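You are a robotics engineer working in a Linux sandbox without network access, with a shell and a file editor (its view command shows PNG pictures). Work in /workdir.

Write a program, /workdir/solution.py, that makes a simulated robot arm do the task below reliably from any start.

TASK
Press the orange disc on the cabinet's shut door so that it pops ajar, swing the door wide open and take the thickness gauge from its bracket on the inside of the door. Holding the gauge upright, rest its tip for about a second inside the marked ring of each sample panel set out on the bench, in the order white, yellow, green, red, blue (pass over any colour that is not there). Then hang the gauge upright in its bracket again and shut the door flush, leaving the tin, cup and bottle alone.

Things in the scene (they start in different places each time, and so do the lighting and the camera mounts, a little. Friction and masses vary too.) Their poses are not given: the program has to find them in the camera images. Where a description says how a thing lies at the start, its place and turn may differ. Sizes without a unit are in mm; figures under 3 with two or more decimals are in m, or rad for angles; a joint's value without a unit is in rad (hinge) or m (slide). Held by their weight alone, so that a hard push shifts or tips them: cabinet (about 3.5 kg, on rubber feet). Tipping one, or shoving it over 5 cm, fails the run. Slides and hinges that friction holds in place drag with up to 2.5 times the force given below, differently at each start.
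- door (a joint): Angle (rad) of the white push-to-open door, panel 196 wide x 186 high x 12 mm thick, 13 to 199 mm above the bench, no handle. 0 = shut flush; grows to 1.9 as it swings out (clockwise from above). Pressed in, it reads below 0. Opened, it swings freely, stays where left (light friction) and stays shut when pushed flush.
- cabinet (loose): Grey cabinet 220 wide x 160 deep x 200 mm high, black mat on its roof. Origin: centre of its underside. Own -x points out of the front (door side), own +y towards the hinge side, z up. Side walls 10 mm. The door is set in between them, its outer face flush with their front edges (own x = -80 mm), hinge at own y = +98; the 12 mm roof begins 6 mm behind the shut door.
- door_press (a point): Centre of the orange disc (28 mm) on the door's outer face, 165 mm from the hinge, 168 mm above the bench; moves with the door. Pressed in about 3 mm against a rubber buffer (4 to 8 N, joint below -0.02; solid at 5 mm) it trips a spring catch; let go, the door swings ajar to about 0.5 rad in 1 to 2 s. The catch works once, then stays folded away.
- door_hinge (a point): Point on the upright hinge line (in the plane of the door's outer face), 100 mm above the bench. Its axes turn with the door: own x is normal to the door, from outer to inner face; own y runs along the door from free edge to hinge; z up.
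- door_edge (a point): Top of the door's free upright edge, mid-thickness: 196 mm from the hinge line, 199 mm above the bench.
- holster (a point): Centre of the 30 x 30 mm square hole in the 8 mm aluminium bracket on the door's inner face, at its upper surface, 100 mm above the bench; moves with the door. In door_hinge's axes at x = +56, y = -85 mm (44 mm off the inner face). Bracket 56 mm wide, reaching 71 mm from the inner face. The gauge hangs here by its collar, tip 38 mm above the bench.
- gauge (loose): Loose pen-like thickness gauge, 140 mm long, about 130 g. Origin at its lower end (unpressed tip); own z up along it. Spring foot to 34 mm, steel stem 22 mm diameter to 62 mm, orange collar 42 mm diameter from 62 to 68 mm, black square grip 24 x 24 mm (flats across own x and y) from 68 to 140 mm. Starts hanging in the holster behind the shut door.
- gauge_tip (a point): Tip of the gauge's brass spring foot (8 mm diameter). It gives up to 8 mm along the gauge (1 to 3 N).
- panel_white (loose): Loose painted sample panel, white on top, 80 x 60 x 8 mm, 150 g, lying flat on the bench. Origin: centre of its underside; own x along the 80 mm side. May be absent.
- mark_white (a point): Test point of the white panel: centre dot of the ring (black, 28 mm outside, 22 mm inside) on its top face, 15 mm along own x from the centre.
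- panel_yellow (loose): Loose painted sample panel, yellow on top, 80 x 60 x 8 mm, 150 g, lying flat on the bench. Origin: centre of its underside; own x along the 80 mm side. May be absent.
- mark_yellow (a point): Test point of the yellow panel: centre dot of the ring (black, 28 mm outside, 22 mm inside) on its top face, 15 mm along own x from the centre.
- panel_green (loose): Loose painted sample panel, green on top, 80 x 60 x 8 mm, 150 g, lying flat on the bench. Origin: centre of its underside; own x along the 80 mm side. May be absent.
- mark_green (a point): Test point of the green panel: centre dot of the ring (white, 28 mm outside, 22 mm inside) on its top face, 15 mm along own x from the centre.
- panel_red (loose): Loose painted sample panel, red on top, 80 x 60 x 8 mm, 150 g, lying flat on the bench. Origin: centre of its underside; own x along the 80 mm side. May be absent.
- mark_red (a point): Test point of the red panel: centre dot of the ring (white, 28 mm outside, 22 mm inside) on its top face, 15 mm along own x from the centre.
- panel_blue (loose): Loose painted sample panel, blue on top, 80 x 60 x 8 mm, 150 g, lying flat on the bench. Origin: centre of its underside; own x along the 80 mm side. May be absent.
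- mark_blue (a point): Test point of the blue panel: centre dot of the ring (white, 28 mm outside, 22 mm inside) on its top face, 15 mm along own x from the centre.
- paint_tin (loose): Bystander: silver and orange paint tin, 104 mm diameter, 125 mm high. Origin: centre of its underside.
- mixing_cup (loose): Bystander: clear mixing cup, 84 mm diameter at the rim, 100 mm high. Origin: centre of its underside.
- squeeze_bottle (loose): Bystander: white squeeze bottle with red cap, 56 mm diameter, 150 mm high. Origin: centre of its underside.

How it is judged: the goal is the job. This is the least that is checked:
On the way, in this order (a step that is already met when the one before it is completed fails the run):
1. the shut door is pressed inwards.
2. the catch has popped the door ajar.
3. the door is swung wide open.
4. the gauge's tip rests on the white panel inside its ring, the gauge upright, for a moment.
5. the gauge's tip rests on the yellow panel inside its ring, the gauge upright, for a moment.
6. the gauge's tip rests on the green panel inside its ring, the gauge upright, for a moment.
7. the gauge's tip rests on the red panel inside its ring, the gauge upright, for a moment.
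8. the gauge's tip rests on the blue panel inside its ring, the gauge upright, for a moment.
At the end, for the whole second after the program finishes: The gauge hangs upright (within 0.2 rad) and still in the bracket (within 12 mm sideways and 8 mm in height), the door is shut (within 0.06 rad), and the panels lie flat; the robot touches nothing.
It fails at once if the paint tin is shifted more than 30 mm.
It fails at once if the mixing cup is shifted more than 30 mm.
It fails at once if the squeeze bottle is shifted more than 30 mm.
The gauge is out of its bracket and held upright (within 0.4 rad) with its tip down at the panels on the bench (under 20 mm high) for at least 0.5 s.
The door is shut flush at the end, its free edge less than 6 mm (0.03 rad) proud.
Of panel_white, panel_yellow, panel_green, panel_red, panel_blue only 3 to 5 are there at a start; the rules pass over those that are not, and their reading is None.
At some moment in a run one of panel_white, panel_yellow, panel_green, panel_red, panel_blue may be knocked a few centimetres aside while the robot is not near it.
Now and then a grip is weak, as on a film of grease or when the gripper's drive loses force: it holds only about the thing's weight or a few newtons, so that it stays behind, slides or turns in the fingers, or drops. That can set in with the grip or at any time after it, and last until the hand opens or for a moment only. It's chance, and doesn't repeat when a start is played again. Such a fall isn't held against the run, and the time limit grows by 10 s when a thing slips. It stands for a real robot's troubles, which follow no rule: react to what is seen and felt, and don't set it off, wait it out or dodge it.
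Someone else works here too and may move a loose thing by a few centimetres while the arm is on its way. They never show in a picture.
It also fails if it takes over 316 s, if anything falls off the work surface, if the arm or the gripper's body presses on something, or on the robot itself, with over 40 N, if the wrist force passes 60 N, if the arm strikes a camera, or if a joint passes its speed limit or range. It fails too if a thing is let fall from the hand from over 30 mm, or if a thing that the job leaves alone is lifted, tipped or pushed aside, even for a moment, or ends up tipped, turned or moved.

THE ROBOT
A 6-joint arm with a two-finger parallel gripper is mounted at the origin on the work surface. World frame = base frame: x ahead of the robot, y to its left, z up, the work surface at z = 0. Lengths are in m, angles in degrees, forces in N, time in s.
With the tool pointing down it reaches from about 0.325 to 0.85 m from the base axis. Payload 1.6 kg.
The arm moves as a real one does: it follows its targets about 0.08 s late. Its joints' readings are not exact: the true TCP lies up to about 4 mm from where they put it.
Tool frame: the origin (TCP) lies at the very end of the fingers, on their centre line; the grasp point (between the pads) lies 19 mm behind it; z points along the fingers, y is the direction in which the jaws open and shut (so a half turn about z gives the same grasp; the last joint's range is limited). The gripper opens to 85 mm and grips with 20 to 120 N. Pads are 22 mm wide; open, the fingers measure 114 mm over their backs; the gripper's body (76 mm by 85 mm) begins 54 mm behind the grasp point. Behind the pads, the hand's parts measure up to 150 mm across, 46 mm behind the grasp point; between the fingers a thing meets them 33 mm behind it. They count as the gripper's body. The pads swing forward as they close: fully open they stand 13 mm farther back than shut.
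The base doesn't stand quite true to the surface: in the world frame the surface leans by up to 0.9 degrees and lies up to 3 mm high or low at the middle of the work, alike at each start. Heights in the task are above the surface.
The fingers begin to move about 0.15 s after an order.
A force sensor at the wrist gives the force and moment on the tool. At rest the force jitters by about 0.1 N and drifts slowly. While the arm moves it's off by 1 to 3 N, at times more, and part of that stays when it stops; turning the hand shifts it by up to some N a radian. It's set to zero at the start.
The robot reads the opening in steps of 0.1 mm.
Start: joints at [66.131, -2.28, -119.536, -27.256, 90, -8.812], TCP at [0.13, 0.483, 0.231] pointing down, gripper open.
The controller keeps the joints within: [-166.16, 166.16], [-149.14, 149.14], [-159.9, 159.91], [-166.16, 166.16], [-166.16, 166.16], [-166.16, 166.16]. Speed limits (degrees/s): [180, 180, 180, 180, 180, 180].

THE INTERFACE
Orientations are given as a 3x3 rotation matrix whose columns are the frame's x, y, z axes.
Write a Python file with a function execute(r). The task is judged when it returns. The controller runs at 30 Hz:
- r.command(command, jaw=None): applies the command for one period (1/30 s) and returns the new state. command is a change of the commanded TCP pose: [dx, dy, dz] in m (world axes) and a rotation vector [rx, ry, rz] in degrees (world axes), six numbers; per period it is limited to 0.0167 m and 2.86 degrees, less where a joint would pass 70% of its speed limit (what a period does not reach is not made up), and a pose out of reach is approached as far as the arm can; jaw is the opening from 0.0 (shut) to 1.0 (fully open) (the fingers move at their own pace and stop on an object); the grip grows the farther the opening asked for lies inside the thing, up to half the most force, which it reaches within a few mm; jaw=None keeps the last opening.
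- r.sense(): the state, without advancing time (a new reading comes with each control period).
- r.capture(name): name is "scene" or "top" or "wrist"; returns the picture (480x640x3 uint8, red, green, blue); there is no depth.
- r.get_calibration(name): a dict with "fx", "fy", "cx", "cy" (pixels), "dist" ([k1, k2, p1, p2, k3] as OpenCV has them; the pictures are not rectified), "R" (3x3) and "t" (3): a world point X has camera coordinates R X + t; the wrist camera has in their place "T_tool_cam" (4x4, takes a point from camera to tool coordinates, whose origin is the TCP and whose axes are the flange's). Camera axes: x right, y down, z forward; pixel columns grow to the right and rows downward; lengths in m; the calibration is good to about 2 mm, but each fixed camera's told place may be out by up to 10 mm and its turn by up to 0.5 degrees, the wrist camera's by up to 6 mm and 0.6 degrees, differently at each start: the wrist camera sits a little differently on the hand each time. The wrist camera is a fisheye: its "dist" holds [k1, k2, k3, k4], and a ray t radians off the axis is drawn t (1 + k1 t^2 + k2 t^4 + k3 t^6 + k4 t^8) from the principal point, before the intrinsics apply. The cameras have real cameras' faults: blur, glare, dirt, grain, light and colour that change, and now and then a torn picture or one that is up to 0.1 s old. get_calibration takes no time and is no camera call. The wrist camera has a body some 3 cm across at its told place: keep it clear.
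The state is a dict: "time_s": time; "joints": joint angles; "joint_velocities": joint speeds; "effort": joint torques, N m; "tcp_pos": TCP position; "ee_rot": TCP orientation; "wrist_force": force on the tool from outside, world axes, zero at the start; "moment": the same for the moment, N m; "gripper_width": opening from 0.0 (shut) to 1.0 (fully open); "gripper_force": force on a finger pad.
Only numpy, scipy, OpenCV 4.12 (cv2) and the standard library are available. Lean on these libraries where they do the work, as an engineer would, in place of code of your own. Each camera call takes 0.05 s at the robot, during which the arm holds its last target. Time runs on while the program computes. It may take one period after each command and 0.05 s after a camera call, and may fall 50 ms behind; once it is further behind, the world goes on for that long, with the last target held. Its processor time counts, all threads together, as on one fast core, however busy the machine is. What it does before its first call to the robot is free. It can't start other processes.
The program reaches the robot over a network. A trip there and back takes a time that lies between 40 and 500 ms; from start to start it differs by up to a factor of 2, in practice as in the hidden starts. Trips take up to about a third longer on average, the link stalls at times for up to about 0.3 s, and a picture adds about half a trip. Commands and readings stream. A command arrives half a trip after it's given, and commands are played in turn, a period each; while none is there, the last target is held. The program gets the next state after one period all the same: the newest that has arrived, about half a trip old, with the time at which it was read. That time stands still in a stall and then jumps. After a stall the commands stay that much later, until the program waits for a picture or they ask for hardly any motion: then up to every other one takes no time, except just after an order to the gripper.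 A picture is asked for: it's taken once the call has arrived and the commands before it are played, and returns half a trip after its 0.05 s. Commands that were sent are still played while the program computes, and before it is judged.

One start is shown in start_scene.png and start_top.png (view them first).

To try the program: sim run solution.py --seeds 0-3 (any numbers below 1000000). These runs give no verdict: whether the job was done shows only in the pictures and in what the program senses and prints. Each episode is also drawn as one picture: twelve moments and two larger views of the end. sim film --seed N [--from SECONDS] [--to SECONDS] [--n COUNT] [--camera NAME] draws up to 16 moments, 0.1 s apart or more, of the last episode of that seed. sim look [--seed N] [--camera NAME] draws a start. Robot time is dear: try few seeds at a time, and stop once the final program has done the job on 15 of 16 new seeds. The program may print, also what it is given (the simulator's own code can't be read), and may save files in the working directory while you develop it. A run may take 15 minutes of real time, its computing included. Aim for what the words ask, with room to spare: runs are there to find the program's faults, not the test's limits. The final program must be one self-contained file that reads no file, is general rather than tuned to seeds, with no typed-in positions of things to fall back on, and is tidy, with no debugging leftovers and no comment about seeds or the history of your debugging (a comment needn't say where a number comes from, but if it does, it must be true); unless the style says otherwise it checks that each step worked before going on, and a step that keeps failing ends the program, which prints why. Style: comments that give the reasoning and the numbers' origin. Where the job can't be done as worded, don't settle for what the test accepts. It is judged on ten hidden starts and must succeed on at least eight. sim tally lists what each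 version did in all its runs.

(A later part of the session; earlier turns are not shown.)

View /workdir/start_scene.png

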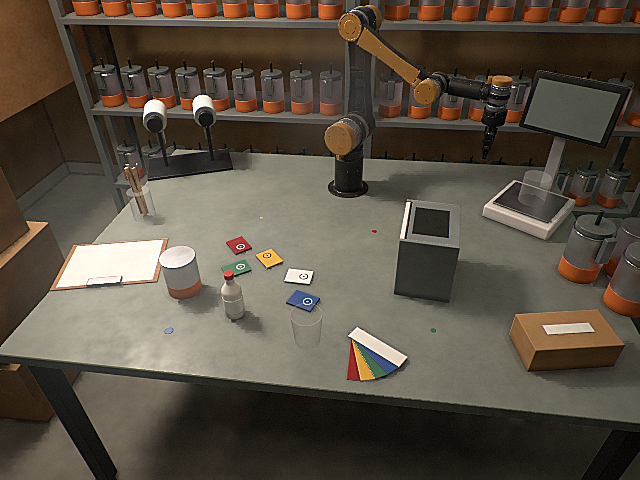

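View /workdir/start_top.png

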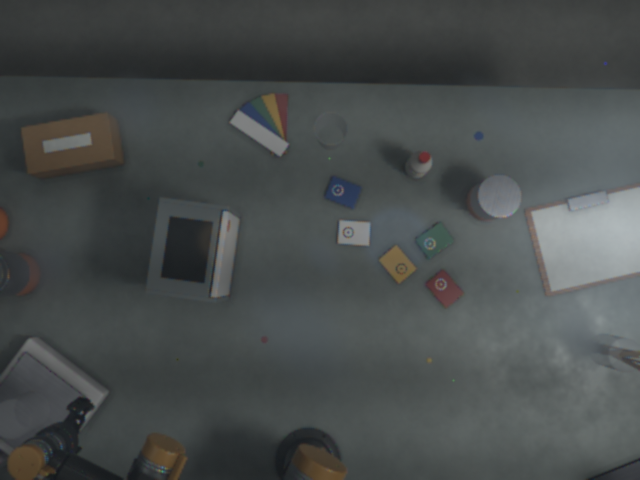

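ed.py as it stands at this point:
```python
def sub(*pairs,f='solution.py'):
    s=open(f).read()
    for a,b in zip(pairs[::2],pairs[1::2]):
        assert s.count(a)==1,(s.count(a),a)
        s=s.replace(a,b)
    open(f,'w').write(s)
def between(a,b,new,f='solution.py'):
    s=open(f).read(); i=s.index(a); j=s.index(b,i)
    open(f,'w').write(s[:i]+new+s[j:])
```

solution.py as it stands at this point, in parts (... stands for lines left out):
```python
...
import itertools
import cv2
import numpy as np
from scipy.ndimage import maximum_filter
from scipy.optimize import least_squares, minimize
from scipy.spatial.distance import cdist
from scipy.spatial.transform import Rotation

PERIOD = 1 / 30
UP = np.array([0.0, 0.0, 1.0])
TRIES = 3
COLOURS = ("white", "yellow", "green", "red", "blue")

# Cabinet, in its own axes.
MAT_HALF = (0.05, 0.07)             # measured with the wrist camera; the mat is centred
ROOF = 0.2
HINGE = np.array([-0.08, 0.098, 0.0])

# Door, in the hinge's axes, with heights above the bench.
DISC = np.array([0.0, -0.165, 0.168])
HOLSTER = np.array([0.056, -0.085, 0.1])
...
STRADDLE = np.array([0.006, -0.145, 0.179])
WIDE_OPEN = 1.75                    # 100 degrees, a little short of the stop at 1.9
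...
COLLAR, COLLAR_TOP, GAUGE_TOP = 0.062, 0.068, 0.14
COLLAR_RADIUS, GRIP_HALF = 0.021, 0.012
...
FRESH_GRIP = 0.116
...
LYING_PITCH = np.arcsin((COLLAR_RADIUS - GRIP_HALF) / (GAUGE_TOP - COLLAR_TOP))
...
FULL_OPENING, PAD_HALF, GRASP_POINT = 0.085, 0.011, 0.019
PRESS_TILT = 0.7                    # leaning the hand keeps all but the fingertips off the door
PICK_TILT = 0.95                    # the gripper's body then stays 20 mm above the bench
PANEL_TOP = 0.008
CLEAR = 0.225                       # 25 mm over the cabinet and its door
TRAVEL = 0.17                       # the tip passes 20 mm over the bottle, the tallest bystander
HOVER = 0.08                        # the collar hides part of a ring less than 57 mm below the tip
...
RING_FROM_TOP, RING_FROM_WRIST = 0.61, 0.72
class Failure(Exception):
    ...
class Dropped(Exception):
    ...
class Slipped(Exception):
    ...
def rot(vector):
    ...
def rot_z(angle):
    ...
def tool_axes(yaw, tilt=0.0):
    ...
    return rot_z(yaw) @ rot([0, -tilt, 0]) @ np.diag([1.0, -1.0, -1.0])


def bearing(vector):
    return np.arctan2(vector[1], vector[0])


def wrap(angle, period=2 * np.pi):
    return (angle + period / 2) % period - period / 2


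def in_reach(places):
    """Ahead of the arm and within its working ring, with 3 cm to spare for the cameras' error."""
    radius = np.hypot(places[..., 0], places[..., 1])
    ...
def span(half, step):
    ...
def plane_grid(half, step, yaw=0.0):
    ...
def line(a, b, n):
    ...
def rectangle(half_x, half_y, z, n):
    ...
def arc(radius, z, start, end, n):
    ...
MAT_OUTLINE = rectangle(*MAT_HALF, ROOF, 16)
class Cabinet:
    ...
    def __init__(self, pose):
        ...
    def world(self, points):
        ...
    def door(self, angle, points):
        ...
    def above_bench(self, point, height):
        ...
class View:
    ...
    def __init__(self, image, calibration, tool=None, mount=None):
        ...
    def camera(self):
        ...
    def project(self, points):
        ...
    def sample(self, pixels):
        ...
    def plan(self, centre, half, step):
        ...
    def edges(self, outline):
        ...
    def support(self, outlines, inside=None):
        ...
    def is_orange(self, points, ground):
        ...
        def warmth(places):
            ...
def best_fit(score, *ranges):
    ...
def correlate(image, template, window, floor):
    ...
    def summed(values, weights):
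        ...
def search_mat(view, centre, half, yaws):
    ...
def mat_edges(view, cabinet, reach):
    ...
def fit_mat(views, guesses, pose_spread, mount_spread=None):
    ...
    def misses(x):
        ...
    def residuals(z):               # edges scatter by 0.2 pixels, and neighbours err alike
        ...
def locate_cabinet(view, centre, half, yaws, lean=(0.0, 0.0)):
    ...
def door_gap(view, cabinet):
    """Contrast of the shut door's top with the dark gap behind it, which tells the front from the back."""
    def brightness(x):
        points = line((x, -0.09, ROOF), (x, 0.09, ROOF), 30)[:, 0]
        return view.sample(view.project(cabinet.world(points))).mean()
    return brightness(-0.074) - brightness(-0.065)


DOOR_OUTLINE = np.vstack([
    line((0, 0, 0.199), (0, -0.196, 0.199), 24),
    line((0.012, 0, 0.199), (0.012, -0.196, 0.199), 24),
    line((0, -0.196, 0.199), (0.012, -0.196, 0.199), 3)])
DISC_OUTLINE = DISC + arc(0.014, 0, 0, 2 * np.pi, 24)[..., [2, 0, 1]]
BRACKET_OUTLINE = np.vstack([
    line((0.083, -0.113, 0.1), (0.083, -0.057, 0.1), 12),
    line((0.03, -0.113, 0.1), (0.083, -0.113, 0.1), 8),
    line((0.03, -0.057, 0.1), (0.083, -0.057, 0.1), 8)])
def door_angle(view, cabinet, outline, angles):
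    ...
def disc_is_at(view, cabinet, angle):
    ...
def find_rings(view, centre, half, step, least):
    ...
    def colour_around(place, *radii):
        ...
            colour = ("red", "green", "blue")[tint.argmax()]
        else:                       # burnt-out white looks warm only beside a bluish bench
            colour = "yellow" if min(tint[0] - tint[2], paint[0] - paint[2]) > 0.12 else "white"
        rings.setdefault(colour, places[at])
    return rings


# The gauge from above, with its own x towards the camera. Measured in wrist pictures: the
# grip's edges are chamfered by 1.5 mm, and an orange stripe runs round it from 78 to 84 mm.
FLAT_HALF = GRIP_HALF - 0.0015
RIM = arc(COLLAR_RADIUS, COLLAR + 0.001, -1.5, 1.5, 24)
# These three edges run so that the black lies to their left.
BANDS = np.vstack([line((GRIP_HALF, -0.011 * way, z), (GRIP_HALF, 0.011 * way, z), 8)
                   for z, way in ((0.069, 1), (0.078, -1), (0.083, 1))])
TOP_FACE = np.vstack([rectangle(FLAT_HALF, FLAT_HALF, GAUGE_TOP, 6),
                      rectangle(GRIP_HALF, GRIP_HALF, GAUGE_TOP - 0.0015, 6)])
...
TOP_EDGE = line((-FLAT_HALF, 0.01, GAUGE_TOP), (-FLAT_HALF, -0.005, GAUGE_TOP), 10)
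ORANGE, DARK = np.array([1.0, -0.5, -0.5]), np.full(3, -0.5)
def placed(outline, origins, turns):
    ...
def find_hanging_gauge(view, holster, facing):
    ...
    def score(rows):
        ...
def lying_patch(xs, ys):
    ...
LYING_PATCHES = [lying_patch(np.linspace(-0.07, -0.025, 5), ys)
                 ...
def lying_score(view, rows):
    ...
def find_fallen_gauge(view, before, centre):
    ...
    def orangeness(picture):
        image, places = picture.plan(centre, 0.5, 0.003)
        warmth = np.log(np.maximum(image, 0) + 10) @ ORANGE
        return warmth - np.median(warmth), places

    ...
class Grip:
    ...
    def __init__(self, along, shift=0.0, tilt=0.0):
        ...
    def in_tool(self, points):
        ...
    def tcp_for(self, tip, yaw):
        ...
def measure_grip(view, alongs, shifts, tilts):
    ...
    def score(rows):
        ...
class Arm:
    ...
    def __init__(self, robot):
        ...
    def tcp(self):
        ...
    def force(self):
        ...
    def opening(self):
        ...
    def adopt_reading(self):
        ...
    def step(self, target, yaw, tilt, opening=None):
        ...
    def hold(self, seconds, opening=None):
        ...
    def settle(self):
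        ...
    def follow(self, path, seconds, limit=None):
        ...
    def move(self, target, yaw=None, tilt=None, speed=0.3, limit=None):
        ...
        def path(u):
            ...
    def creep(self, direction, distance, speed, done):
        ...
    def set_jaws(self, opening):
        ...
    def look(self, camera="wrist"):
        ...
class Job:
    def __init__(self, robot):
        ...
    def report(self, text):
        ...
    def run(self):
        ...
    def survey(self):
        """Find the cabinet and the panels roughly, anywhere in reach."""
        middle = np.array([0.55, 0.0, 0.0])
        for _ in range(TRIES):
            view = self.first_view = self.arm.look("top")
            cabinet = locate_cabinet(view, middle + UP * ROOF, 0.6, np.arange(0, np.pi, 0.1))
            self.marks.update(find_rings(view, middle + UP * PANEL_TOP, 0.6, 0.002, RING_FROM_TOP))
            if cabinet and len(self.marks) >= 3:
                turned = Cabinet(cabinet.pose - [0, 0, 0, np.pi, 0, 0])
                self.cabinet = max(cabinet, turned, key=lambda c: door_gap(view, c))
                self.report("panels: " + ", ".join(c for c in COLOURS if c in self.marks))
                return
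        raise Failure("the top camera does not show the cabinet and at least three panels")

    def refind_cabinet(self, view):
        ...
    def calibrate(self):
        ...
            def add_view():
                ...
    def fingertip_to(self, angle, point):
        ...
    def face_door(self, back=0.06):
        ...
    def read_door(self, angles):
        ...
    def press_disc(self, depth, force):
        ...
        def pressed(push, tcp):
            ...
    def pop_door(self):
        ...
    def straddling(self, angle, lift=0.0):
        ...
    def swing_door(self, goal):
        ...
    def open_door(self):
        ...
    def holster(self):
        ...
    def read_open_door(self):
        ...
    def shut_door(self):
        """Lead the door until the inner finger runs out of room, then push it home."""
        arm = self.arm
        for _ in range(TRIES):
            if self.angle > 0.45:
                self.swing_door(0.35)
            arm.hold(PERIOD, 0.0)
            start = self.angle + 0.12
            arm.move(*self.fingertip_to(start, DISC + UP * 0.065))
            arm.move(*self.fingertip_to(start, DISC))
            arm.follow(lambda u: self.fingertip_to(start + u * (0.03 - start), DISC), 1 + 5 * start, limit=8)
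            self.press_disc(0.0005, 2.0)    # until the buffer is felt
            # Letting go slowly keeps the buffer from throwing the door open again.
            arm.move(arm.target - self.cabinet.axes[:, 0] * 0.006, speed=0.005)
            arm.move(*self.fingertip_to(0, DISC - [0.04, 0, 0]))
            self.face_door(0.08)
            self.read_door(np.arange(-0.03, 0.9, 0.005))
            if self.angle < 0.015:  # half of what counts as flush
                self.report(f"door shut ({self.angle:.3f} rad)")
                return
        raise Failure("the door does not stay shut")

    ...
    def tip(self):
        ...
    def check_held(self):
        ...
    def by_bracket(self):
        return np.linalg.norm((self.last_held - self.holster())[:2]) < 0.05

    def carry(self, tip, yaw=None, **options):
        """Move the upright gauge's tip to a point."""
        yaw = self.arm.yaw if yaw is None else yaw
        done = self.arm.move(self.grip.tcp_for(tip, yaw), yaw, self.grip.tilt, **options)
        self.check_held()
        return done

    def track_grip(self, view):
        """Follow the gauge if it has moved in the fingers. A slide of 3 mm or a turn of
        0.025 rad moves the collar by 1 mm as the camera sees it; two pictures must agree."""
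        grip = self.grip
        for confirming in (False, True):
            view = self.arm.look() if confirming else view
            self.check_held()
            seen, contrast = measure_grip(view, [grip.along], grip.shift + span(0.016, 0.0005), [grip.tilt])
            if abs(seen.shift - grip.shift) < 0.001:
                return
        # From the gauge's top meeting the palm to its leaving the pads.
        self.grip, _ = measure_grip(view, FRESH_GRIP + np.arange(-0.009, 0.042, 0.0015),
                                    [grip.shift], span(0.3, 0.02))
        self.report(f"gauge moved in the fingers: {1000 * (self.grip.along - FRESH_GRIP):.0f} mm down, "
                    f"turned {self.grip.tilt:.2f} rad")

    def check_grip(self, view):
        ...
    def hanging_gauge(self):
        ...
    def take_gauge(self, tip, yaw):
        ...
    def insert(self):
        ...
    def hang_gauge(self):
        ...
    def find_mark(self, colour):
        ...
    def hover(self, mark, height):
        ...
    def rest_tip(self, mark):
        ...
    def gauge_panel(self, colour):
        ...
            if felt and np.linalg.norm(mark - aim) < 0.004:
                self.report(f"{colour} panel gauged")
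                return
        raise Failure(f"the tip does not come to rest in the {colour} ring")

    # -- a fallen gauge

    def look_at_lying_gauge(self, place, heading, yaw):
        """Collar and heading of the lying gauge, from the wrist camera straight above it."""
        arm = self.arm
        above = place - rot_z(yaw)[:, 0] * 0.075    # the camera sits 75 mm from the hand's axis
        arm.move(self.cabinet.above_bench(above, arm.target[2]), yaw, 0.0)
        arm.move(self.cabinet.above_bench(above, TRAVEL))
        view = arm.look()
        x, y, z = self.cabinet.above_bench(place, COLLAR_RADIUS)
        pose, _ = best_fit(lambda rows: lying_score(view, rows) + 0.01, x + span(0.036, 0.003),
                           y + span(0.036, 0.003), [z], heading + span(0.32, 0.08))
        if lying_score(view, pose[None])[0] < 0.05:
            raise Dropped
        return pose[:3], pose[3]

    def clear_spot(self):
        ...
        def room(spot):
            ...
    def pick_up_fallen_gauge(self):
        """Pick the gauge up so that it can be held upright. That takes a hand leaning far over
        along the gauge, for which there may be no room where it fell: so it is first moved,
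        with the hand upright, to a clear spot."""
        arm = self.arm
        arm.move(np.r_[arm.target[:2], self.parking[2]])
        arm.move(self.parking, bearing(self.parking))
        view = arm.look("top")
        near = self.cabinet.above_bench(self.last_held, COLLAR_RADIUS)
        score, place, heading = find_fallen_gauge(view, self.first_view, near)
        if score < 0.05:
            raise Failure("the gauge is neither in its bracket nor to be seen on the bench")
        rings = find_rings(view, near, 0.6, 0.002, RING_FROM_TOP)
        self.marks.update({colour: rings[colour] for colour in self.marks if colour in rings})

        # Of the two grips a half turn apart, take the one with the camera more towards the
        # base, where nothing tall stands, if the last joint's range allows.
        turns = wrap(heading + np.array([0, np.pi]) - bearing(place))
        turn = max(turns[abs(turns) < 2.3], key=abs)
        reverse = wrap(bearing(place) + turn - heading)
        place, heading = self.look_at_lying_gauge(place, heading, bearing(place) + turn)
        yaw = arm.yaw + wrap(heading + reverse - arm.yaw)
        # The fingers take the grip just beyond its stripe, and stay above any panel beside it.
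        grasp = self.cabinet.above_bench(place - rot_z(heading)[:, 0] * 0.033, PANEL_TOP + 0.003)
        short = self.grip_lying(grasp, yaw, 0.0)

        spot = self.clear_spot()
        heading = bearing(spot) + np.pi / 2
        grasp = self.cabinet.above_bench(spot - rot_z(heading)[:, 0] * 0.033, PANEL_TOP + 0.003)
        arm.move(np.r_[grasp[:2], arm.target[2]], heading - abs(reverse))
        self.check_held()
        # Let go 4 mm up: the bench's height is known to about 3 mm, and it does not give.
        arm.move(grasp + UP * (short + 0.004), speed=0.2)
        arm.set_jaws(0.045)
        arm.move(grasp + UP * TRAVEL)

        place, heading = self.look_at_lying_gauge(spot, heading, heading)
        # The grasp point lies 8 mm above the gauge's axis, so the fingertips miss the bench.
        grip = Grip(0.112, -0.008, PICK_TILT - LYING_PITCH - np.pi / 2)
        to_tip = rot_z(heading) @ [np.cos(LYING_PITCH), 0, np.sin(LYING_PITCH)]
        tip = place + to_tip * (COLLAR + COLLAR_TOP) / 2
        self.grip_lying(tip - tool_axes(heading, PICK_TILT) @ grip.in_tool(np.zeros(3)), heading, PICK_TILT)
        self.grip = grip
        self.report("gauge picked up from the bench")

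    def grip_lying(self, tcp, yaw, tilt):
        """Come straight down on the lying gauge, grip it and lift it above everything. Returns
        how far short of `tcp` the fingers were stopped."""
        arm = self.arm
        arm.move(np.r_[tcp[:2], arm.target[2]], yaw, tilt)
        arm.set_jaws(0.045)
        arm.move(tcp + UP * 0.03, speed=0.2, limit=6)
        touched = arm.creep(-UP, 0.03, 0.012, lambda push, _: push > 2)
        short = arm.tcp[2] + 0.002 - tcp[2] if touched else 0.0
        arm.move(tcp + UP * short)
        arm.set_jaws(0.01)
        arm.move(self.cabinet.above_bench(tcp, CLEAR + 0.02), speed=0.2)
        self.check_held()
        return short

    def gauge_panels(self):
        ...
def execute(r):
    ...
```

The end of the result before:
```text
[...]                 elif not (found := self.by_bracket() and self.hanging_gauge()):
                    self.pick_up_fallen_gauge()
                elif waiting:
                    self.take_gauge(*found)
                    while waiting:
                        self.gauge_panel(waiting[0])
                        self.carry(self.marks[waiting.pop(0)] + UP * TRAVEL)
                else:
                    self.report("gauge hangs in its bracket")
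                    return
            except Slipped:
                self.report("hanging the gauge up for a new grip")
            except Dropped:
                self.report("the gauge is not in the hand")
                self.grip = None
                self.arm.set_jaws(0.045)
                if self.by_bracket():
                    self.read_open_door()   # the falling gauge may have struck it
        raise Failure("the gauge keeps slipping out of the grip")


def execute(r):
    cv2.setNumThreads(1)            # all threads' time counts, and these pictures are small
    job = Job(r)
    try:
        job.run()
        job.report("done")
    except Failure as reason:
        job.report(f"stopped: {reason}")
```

```bash
cd /workdir; python - <<'E'
from ed import *
sub('''def wrap(angle, period=2 * np.pi):
    return (angle + period / 2) % period - period / 2''','''def wrap(angle):
    return (angle + np.pi) % (2 * np.pi) - np.pi''',
'''            if abs(seen.shift - grip.shift) < 0.001:
''','''            # A contrast under 1.5 is glare; usable pictures were measured at 1.8 or more.
            if contrast < 1.5 or abs(seen.shift - grip.shift) < 0.001:
''','''        return np.linalg.norm((self.last_held - self.holster())[:2]) < 0.05''',
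'''        """Whether the gauge left the hand near enough to have come down in or on the bracket."""
        return np.linalg.norm((self.last_held - self.holster())[:2]) < 0.1''',
'''        near = self.cabinet.above_bench(self.last_held, COLLAR_RADIUS)
        score, place, heading = find_fallen_gauge(view, self.first_view, near)
''','''        score, place, heading = find_fallen_gauge(
            view, self.first_view, self.cabinet.above_bench(REACH_MIDDLE, COLLAR_RADIUS))
''','find_rings(view, near, 0.6, 0.002, RING_FROM_TOP)','find_rings(view, REACH_MIDDLE + UP * PANEL_TOP, REACH_HALF, 0.002, RING_FROM_TOP)',
'picture.plan(centre, 0.5, 0.003)','picture.plan(centre, REACH_HALF, 0.003)',
'''        middle = np.array([0.55, 0.0, 0.0])
''','','locate_cabinet(view, middle + UP * ROOF, 0.6, np.arange(0, np.pi, 0.1))','locate_cabinet(view, REACH_MIDDLE + UP * ROOF, REACH_HALF, np.arange(0, np.pi, 0.1))',
'''            self.marks.update(find_rings(view, middle + UP * PANEL_TOP, 0.6, 0.002, RING_FROM_TOP))''','''            self.marks.update(rings_from_top(view))''',
'find_rings(view, REACH_MIDDLE + UP * PANEL_TOP, REACH_HALF, 0.002, RING_FROM_TOP)','rings_from_top(view)',
'''# The gauge from above,''','''def rings_from_top(view):
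    return find_rings(view, REACH_MIDDLE + UP * PANEL_TOP, REACH_HALF, 0.002, RING_FROM_TOP)


# The gauge from above,''',
'''
# Cabinet, in its own axes.''','''# The square of bench ahead of the arm that is searched in top pictures.
REACH_MIDDLE, REACH_HALF = np.array([0.5, 0.0, 0.0]), 0.62

# Cabinet, in its own axes.''',
'def look_at_lying_gauge(self, place, heading, yaw):','def look_at_lying_gauge(self, place, heading, yaw, height):',
'above_bench(above, TRAVEL))','above_bench(above, height))','heading, bearing(place) + turn)','heading, bearing(place) + turn, CLEAR)',
'(spot, heading, heading)','(spot, heading, heading, TRAVEL)',
'''        arm.move(tcp + UP * 0.03, speed=0.2, limit=6)
''','''        if not arm.move(tcp + UP * 0.03, speed=0.15, limit=6):
            arm.move(self.cabinet.above_bench(tcp, CLEAR))
            raise Failure("the gauge has fallen where there is no room for the hand")
''','''            if self.angle > 0.45:
                self.swing_door(0.35)
''','''            if self.angle > 0.45 and not self.swing_door(0.35):
                self.read_open_door()
                continue
''','''    """Contrast of the shut door's top with the dark gap behind it, which tells the front from the back."""''',
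'''    """Contrast of the shut door's top with the dark gap behind it: tells front from back."""''',
'''            rings = rings_from_top(view)
''' if 0 else '''        self.check_held()
        return short''','''        self.check_held()
        return short''')
E
sed -n 328,460p solution.py
```

```bash
cd /workdir; sed -n 460,825p solution.py; awk 'length>110{print NR": "length}' solution.py
```

```text
    return brightness(-0.074) - brightness(-0.065)


DOOR_OUTLINE = np.vstack([
    line((0, 0, 0.199), (0, -0.196, 0.199), 24),
    line((0.012, 0, 0.199), (0.012, -0.196, 0.199), 24),
    line((0, -0.196, 0.199), (0.012, -0.196, 0.199), 3)])
DISC_OUTLINE = DISC + arc(0.014, 0, 0, 2 * np.pi, 24)[..., [2, 0, 1]]
BRACKET_OUTLINE = np.vstack([
    line((0.083, -0.113, 0.1), (0.083, -0.057, 0.1), 12),
    line((0.03, -0.113, 0.1), (0.083, -0.113, 0.1), 8),
    line((0.03, -0.057, 0.1), (0.083, -0.057, 0.1), 8)])


def door_angle(view, cabinet, outline, angles):
    (angle,), contrast = best_fit(
        lambda rows: view.support(np.array([cabinet.door(a, outline) for a, in rows])), angles)
    return angle, contrast


def disc_is_at(view, cabinet, angle):
    disc, door = (cabinet.door(angle, DISC + (DISC_OUTLINE[:, 0] - DISC) * scale) for scale in (0.5, 1.7))
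    return view.is_orange(disc, door)


def find_rings(view, centre, half, step, least):
    """The centres of the rings near `centre` that correlate better than `least`, by colour."""
    image, places = view.plan(centre, half, step)
    radius = np.hypot(*plane_grid(0.022, step))
    ring = 1.0 * ((abs(radius - 0.0125) < 0.0015) | (radius < 0.002))
    score = correlate(image.mean(axis=2), cv2.GaussianBlur(ring, (0, 0), 0.002 / step), radius < 0.021, 1.0)
    size = abs(score) * in_reach(places)

    def colour_around(place, *radii):
        points = place + np.vstack([arc(r, 0, 0, 2 * np.pi, 40)[:, 0] for r in radii])
        return np.median(view.sample(view.project(points)), axis=0) + 5

    rings = {}
    peaks = zip(*np.nonzero((size == maximum_filter(size, 15)) & (size > least)))
    for at in sorted(peaks, key=lambda peak: -size[peak]):
        # Taking the paint's colour relative to the grey bench cancels the light's colour.
        paint = np.log(colour_around(places[at], 0.019, 0.022))
        tint = paint - np.log(colour_around(places[at], 0.07, 0.09, 0.11))
        if score[at] > 0:           # a white ring
            colour = ("red", "green", "blue")[tint.argmax()]
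        else:                       # burnt-out white looks warm only beside a bluish bench
            colour = "yellow" if min(tint[0] - tint[2], paint[0] - paint[2]) > 0.12 else "white"
        rings.setdefault(colour, places[at])
    return rings


def rings_from_top(view):
    return find_rings(view, REACH_MIDDLE + UP * PANEL_TOP, REACH_HALF, 0.002, RING_FROM_TOP)


# The gauge from above, with its own x towards the camera. Measured in wrist pictures: the
# grip's edges are chamfered by 1.5 mm, and an orange stripe runs round it from 78 to 84 mm.
FLAT_HALF = GRIP_HALF - 0.0015
RIM = arc(COLLAR_RADIUS, COLLAR + 0.001, -1.5, 1.5, 24)
# These three edges run so that the black lies to their left.
BANDS = np.vstack([line((GRIP_HALF, -0.011 * way, z), (GRIP_HALF, 0.011 * way, z), 8)
                   for z, way in ((0.069, 1), (0.078, -1), (0.083, 1))])
TOP_FACE = np.vstack([rectangle(FLAT_HALF, FLAT_HALF, GAUGE_TOP, 6),
                      rectangle(GRIP_HALF, GRIP_HALF, GAUGE_TOP - 0.0015, 6)])
# Of the held gauge's top, only this part of the far edge stands out against the bench.
TOP_EDGE = line((-FLAT_HALF, 0.01, GAUGE_TOP), (-FLAT_HALF, -0.005, GAUGE_TOP), 10)
ORANGE, DARK = np.array([1.0, -0.5, -0.5]), np.full(3, -0.5)


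def placed(outline, origins, turns):
    """One copy of an outline for each origin and Rotation."""
    return origins[:, None, None] + np.einsum("nij,pkj->npki", turns.as_matrix(), outline)


def find_hanging_gauge(view, holster, facing):
    """The tip's place and the yaw, within 45 degrees of `facing`, of the gauge in the bracket,
    or None if the collar's orange is not there. The stem has 4 mm of play in the hole, and the door
    may have yielded a little when the gauge was hung up."""
    def score(rows):
        pose = holster - UP * COLLAR + rows * [1, 1, 0], Rotation.from_rotvec(rows * UP)
        return (view.support(placed(TOP_FACE, *pose)) + 0.7 * view.support(placed(RIM, *pose), ORANGE)
                + 0.5 * view.support(placed(BANDS, *pose), DARK))

    (x, y, yaw), _ = best_fit(score, span(0.009, 0.001), span(0.006, 0.001),
                              facing + span(np.pi / 4, 0.08))
    tip = holster + [x, y, -COLLAR]
    collar, bracket = (tip + arc(radius, COLLAR_TOP, facing - 1.5, facing + 1.5, 24)[:, 0]
                       for radius in (0.018, 0.027))
    return (tip, yaw) if view.is_orange(collar, bracket) else None


def lying_patch(xs, ys):
    """Points of the lying gauge, from the collar's centre with x towards the tip."""
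    return np.array([(x, y, x * np.tan(LYING_PITCH)) for x in xs for y in ys])


# The black part of the grip, the bench on either side of it, the collar and the stem.
LYING_PATCHES = [lying_patch(np.linspace(-0.07, -0.025, 5), ys)
                 for ys in ((-0.009, -0.003, 0.003, 0.009), (0.016, 0.02), (-0.016, -0.02))]
LYING_PATCHES += [lying_patch((-0.002, 0.002), np.linspace(-0.018, 0.018, 7)),
                  lying_patch((0.012, 0.02, 0.028), (-0.006, 0.006))]


def lying_score(view, rows):
    """For rows of (collar's x, y, z, heading of the tip): how much the picture there looks like
    a dark bar, lighter on both flanks, with an orange crosspiece at one end."""
    turns = Rotation.from_rotvec(rows[:, 3:] * UP).as_matrix()
    grip, left, right, collar, stem = (
        np.log(np.maximum(view.sample(view.project(rows[:, None, :3] + patch @ turns.mT)), 0) + 10).mean(axis=1)
        for patch in LYING_PATCHES)
    dark = np.minimum(left.mean(axis=1), right.mean(axis=1)) - grip.mean(axis=1)
    orange = collar @ ORANGE - np.maximum(grip @ ORANGE, stem @ ORANGE)
    return np.sqrt(np.maximum(dark, 0) * np.maximum(orange, 0))


def find_fallen_gauge(view, before, centre):
    """Score, collar's place and heading of the gauge in a top view. Only places that have
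    turned orange since the view `before` are tried, which rules out the bench's other things."""
    def orangeness(picture):
        image, places = picture.plan(centre, REACH_HALF, 0.003)
        warmth = np.log(np.maximum(image, 0) + 10) @ ORANGE
        return warmth - np.median(warmth), places

    now, places = orangeness(view)
    gain = np.minimum(now, now - maximum_filter(orangeness(before)[0], 3)) * in_reach(places)
    # A knocked red or yellow panel covers 530 of these places.
    spots = places.reshape(-1, 3)[np.argsort(-gain, axis=None)[:1500]]
    headings = span(np.pi, 0.12)
    scores = np.array([lying_score(view, np.c_[spots, np.full(len(spots), h)]) for h in headings])
    turn, spot = np.unravel_index(scores.argmax(), scores.shape)
    return scores.max(), spots[spot], headings[turn]
```

```text

class Grip:
    """How the gauge sits in the fingers. The flat pads fix all but three figures: the gauge's
    height `along` at the grasp point, its `shift` from there across the pads, and the `tilt`
    of the hand at which the gauge is upright."""

    def __init__(self, along, shift=0.0, tilt=0.0):
        self.along, self.shift, self.tilt = along, shift, tilt

    def in_tool(self, points):
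        from_grasp = np.asarray(points) + [self.shift, 0, -self.along]
        return from_grasp @ tool_axes(0, self.tilt) - UP * GRASP_POINT

    def tcp_for(self, tip, yaw):
        return tip - tool_axes(yaw, self.tilt) @ self.in_tool(np.zeros(3))


def measure_grip(view, alongs, shifts, tilts):
    """The grip within these ranges that best fits a wrist view, and the fit's contrast. The
    collar and stripe are sharp and give one figure. Only the top's edge tells a slide from a
    turn; it can be 2 pixels out, so it is used for that alone, and a turn needs clear evidence."""
    tcp, axes = view.tool
    outline = np.vstack([RIM, BANDS, TOP_EDGE])

    def score(rows):
        outlines = tcp + np.array([Grip(*row).in_tool(outline) for row in rows]) @ axes.T
        rims, bands, tops = np.split(outlines, [len(RIM), len(RIM) + len(BANDS)], axis=1)
        total = view.support(rims, ORANGE) + view.support(bands, DARK)
        if len(tilts) > 1:
            total = (total + 0.7 * view.support(tops, DARK)) * (1 - np.minimum(abs(rows[:, 2]), 0.08))
        return total

    figures, contrast = best_fit(score, alongs, shifts, tilts)
    return Grip(*figures), contrast


# ---------------------------------------------------------------- arm

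class Arm:
    """Smooth moves of the commanded pose. The hand's turn is kept as an unwrapped yaw and a
    tilt, so that the last joint never goes the long way round."""

    def __init__(self, robot):
        self.robot = robot
        self.calibration = {name: robot.get_calibration(name) for name in ("top", "wrist")}
        self.mount = np.zeros(6)
        self.state = robot.sense()
        self.adopt_reading()
        self.yaw, self.tilt = bearing(self.axes[:, 0]), 0.0

    @property
    def tcp(self):
        return np.array(self.state["tcp_pos"])

    @property
    def force(self):
        return np.array(self.state["wrist_force"])

    @property
    def opening(self):
        return self.state["gripper_width"] * FULL_OPENING

    def adopt_reading(self):
        self.target, self.axes = self.tcp, np.array(self.state["ee_rot"])

    def step(self, target, yaw, tilt, opening=None):
        axes = tool_axes(yaw, tilt)
        turn = Rotation.from_matrix(axes @ self.axes.T).as_rotvec(degrees=True)
        jaw = None if opening is None else opening / FULL_OPENING
        self.state = self.robot.command([*(target - self.target), *turn], jaw)
        self.target, self.axes, self.yaw, self.tilt = target, axes, yaw, tilt

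    def hold(self, seconds, opening=None):
        """Stand still; returns the mean force meanwhile."""
        forces = []
        for _ in range(max(1, round(seconds / PERIOD))):
            self.step(self.target, self.yaw, self.tilt, opening)
            forces.append(self.force)
        return np.mean(forces, axis=0)

    def settle(self):
        """Wait out the link's delay: until the readings show the arm at rest on its target."""
        calm = 0
        for _ in range(40):
            self.hold(PERIOD)
            still = np.abs(self.state["joint_velocities"]).max() < 0.6
            calm = calm + 1 if still and np.linalg.norm(self.tcp - self.target) < 0.002 else 0
            if calm == 4:
                return

    def follow(self, path, seconds, limit=None):
        """Run path(0..1) -> (target, yaw, tilt), easing in and out. With a force `limit`, stop
        and return False when the force changes by more than that."""
        start, changes = self.force, [0.0, 0.0]
        for u in np.linspace(0, 1, int(seconds / PERIOD) + 2)[1:]:
            self.step(*path((1 - np.cos(np.pi * u)) / 2))
            changes.append(np.linalg.norm(self.force - start))
            # The jerk after a stall of the link shows as a lone spike, which the median ignores.
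            if limit and np.median(changes[-3:]) > limit:
                return False
        return True

    def move(self, target, yaw=None, tilt=None, speed=0.3, limit=None):
        """Move round the base rather than past it, so that long moves stay in reach. The peaks
        (`speed`, 1.4 rad/s) are below what the controller would clip."""
        start = np.r_[np.hypot(*self.target[:2]), bearing(self.target), self.target[2], self.yaw, self.tilt]
        end = np.r_[np.hypot(*target[:2]), bearing(target), target[2],
                    self.yaw if yaw is None else yaw, self.tilt if tilt is None else tilt]
        distance = np.linalg.norm((end - start)[:3] * [1, max(start[0], end[0]), 1])
        turn = np.linalg.norm((end - start)[3:])
        seconds = max(np.pi / 2 * max(distance / speed, turn / 1.4),
                      np.pi * np.sqrt(distance / 2), 0.3)       # at most 1 m/s^2

        def path(u):
            radius, angle, z, *hand = start + u * (end - start)
            return np.array([radius * np.cos(angle), radius * np.sin(angle), z]), *hand
        return self.follow(path, seconds, limit)

    def creep(self, direction, distance, speed, done):
        """Advance steadily until done(push, tcp), where push is the force against the motion.
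        The sensor drifts, so it is zeroed here. Returns whether that happened on the way."""
        self.settle()
        zero, end = self.hold(0.2), self.target + direction * distance
        pushes = [0.0, 0.0]
        steps = int(distance / speed / PERIOD) + 1
        # The last readings arrive up to half a second after the last command.
        for target in [*np.linspace(self.target, end, steps + 1)[1:], *[end] * 15]:
            self.step(target, self.yaw, self.tilt)
            pushes.append((zero - self.force) @ direction)
            if done(np.median(pushes[-3:]), self.tcp):
                return True
        return False

    def set_jaws(self, opening):
        """Order an opening and wait until the fingers have got there or stopped on something."""
        widths = []
        for _ in range(75):
            self.hold(PERIOD, opening)
            widths.append(self.opening)
            if abs(self.opening - opening) < 0.001 or (len(widths) > 30 and np.ptp(widths[-10:]) < 0.0003):
                return

    def look(self, camera="wrist"):
        self.settle()
        if camera == "top":         # the median of three removes grain and torn pictures
            image = np.median([self.robot.capture(camera) for _ in range(3)], axis=0)
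            self.hold(PERIOD)
            return View(image, self.calibration[camera])
        image = self.robot.capture(camera)
        self.hold(PERIOD)
        return View(image, self.calibration[camera], (self.tcp, np.array(self.state["ee_rot"])),
                    self.mount)


# ---------------------------------------------------------------- the job

class Job:
    def __init__(self, robot):
        self.arm = Arm(robot)
        self.first_view = None      # from the top camera
        self.cabinet = None
        self.angle = 0.0            # the door's
        self.marks = {}             # colour -> centre of the ring
        self.grip = None            # None while the hand is empty
        self.last_held = None       # where the gauge was last felt in the hand
        # Over its starting place the hand hides nothing from the top camera.
        self.parking = np.r_[self.arm.target[:2], CLEAR + 0.06]

    def report(self, text):
        print(f"{self.arm.state['time_s']:5.1f} s  {text}")

    def run(self):
        self.survey()
        self.calibrate()
        self.pop_door()
        self.open_door()
        self.gauge_panels()
        self.shut_door()

    # -- finding things

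    def survey(self):
        """Find the cabinet and the panels roughly, anywhere in reach."""
        for _ in range(TRIES):
            view = self.first_view = self.arm.look("top")
            cabinet = locate_cabinet(view, REACH_MIDDLE + UP * ROOF, REACH_HALF, np.arange(0, np.pi, 0.1))
            self.marks.update(rings_from_top(view))
            if cabinet and len(self.marks) >= 3:
                turned = Cabinet(cabinet.pose - [0, 0, 0, np.pi, 0, 0])
                self.cabinet = max(cabinet, turned, key=lambda c: door_gap(view, c))
                self.report("panels: " + ", ".join(c for c in COLOURS if c in self.marks))
                return
        raise Failure("the top camera does not show the cabinet and at least three panels")

    def refind_cabinet(self, view):
        """The cabinet in a wrist view, wherever it has been pushed within 7 cm, or None."""
        c = self.cabinet
        return locate_cabinet(view, c.world(UP * ROOF), 0.15, c.yaw + span(0.36, 0.06), c.pose[4:])

    def calibrate(self):
        """Fit the wrist camera's mount and the cabinet's pose together. A half turn of the hand
        over the mat shows the camera's sideways error; a tilted view shows that along the hand."""
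        arm = self.arm
        arm.hold(PERIOD, 0.0)
        arm.move(self.parking)
        arm.settle()
        arm.adopt_reading()         # the first reading is about 1 mm off the controller's target
        for _ in range(TRIES):
            views, guesses = [], []

            def add_view():
                views.append(arm.look())
                self.cabinet = self.refind_cabinet(views[-1]) or self.cabinet
                guesses.append(self.cabinet)

            for turn in (-np.pi, -np.pi / 2, 0.0):
                yaw = self.cabinet.yaw + turn
                arm.move(self.cabinet.world(UP * (ROOF + 0.07)) - rot_z(yaw)[:, 0] * 0.06, yaw, 0.0)
                add_view()
            self.face_door()
            add_view()
            cabinet, share = fit_mat(views, guesses, [0.01, 0.01, 0.01, 0.05, 0.008, 0.008],
                                     [0.003] * 3 + [0.005] * 3)
            if share > 0.6:
                self.cabinet, arm.mount = cabinet, views[0].mount
                self.report("wrist camera calibrated, cabinet located")
                return
            arm.move(arm.target + UP * 0.05)
        raise Failure("the wrist camera's views of the cabinet do not agree")

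    # -- the door

    def fingertip_to(self, angle, point):
        """Pose that puts the shut fingers' leading edge at a point in the hinge's axes."""
        edge = tool_axes(self.cabinet.yaw, PRESS_TILT)[:, 0] * PAD_HALF
        return self.cabinet.door(angle, point) - edge, self.cabinet.yaw, PRESS_TILT

    def face_door(self, back=0.06):
        """Stand `back` in front of the cabinet, above the door's sweep, seeing door and mat."""
        self.arm.move(*self.fingertip_to(0, [-back, -0.14, 0.235]))

    def read_door(self, angles):
        """Measure the cabinet's pose and the door's angle from in front."""
        for _ in range(TRIES):
            view = self.arm.look()
            cabinet = self.refind_cabinet(view)
            if cabinet:
                angle, contrast = door_angle(view, cabinet, np.vstack([DOOR_OUTLINE, DISC_OUTLINE]), angles)
                if disc_is_at(view, cabinet, angle):
                    self.cabinet, self.angle = cabinet, angle
                    return
        raise Failure("cannot make out the door and its disc")

    def press_disc(self, depth, force):
        """From 5 mm in front of the shut door, press until it has given `depth` or pushes back
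        with `force`. At 2.5 mm/s the link's delay adds about 1 mm at most."""
        inward, contact = self.cabinet.axes[:, 0], []

        def pressed(push, tcp):
            if push < 1.0:
                contact[:] = [tcp]
            return push > force or (tcp - contact[0]) @ inward > depth
        return self.arm.creep(inward, 0.016, 0.0025, pressed)

    def pop_door(self):
        arm = self.arm
        for attempt in range(TRIES):
            arm.move(*self.fingertip_to(0, DISC - [0.025, 0, 0]))
            self.cabinet = self.refind_cabinet(arm.look()) or self.cabinet
            arm.move(*self.fingertip_to(0, DISC - [0.005, 0, 0]), speed=0.04, limit=8)
            # The catch trips at 3.3 mm and 8 N at most; about 15 N would rock the cabinet.
            self.press_disc(0.0038 + 0.0005 * attempt, 9.5 + attempt)
            arm.hold(0.2)
            arm.move(*self.fingertip_to(0, DISC - [0.04, 0, 0]))
            self.face_door(0.15)
            arm.hold(1.0)           # the door takes up to 2 s to swing out
            self.read_door(np.arange(-0.03, 0.9, 0.005))
            if self.angle > 0.2:
                self.report(f"door popped ajar to {self.angle:.2f} rad")
                return
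            self.face_door()
        raise Failure("the door does not pop open")

    def straddling(self, angle, lift=0.0):
        return (self.cabinet.door(angle, STRADDLE + UP * lift),
                self.cabinet.yaw - np.pi / 2 - angle, 0.0)

    def swing_door(self, goal):
        """Lead the door by its top edge. The jaws stay 3 mm wider than the door, so it cannot
        run ahead, and an error in the hinge's place does not drag the cabinet."""
        arm, start = self.arm, self.angle
        arm.hold(PERIOD, 0.045)
        arm.move(*self.straddling(start, 0.05))
        arm.set_jaws(0.045)
        done = arm.move(*self.straddling(start), speed=0.05, limit=8)
        if done:
            arm.set_jaws(0.015)
            done = arm.follow(lambda u: self.straddling(start + u * (goal - start)),
                              0.8 + 2.4 * abs(goal - start), limit=12)
            self.angle = self.cabinet.yaw - np.pi / 2 - arm.yaw
            arm.settle()
            arm.set_jaws(0.032)
        arm.move(*self.straddling(self.angle, 0.05))
        return done

    def open_door(self):
        # Stop up to 0.1 rad short if the hand would otherwise come too close to the arm's base.
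        goal = next((a for a in WIDE_OPEN - np.arange(0, 0.1, 0.02)
                     if np.hypot(*self.straddling(a)[0][:2]) > 0.325), WIDE_OPEN - 0.1)
        for _ in range(TRIES):
            self.swing_door(goal)
            self.read_open_door()
            if self.angle > goal - 0.1:
                self.report(f"door open to {self.angle:.2f} rad")
                return
        raise Failure("the door does not swing wide open")

    def holster(self):
        return self.cabinet.door(self.angle, HOLSTER)

    def read_open_door(self):
        """Measure the cabinet's pose and the open door's angle from above the doorway, where
        the door, its bracket and the mat are all in front of the fingers."""
        arm = self.arm
        height = CLEAR + (self.grip.along - GRASP_POINT if self.grip else 0.01)
        arm.move(self.cabinet.above_bench(arm.target, height))
        for _ in range(TRIES):
            arm.move(self.cabinet.door(self.angle, [0.13, -0.1, height]),
                     self.cabinet.yaw - self.angle + np.pi / 2 + 0.5, 0.0)
            view = arm.look()
            cabinet = self.refind_cabinet(view)
            if cabinet:
                angle, contrast = door_angle(view, cabinet, np.vstack([DOOR_OUTLINE, BRACKET_OUTLINE]),
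                                             np.arange(0.3, 1.95, 0.005))
                if contrast > 1.3:
                    self.cabinet, self.angle = cabinet, angle
                    return
        raise Failure("cannot make out the open door")

    def shut_door(self):
        """Lead the door until the inner finger runs out of room, then push it home."""
        arm = self.arm
        for _ in range(TRIES):
            if self.angle > 0.45 and not self.swing_door(0.35):
                self.read_open_door()
                continue
            arm.hold(PERIOD, 0.0)
            start = self.angle + 0.12
            arm.move(*self.fingertip_to(start, DISC + UP * 0.065))
            arm.move(*self.fingertip_to(start, DISC))
            arm.follow(lambda u: self.fingertip_to(start + u * (0.03 - start), DISC), 1 + 5 * start, limit=8)
            self.press_disc(0.0005, 2.0)    # until the buffer is felt
            # Letting go slowly keeps the buffer from throwing the door open again.
            arm.move(arm.target - self.cabinet.axes[:, 0] * 0.006, speed=0.005)
            arm.move(*self.fingertip_to(0, DISC - [0.04, 0, 0]))
            self.face_door(0.08)
            self.read_door(np.arange(-0.03, 0.9, 0.005))
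            if self.angle < 0.015:  # half of what counts as flush
                self.report(f"door shut ({self.angle:.3f} rad)")
                return
        raise Failure("the door does not stay shut")

    # -- the gauge

    def tip(self):
        return self.arm.target + self.arm.axes @ self.grip.in_tool(np.zeros(3))
436: 112
```

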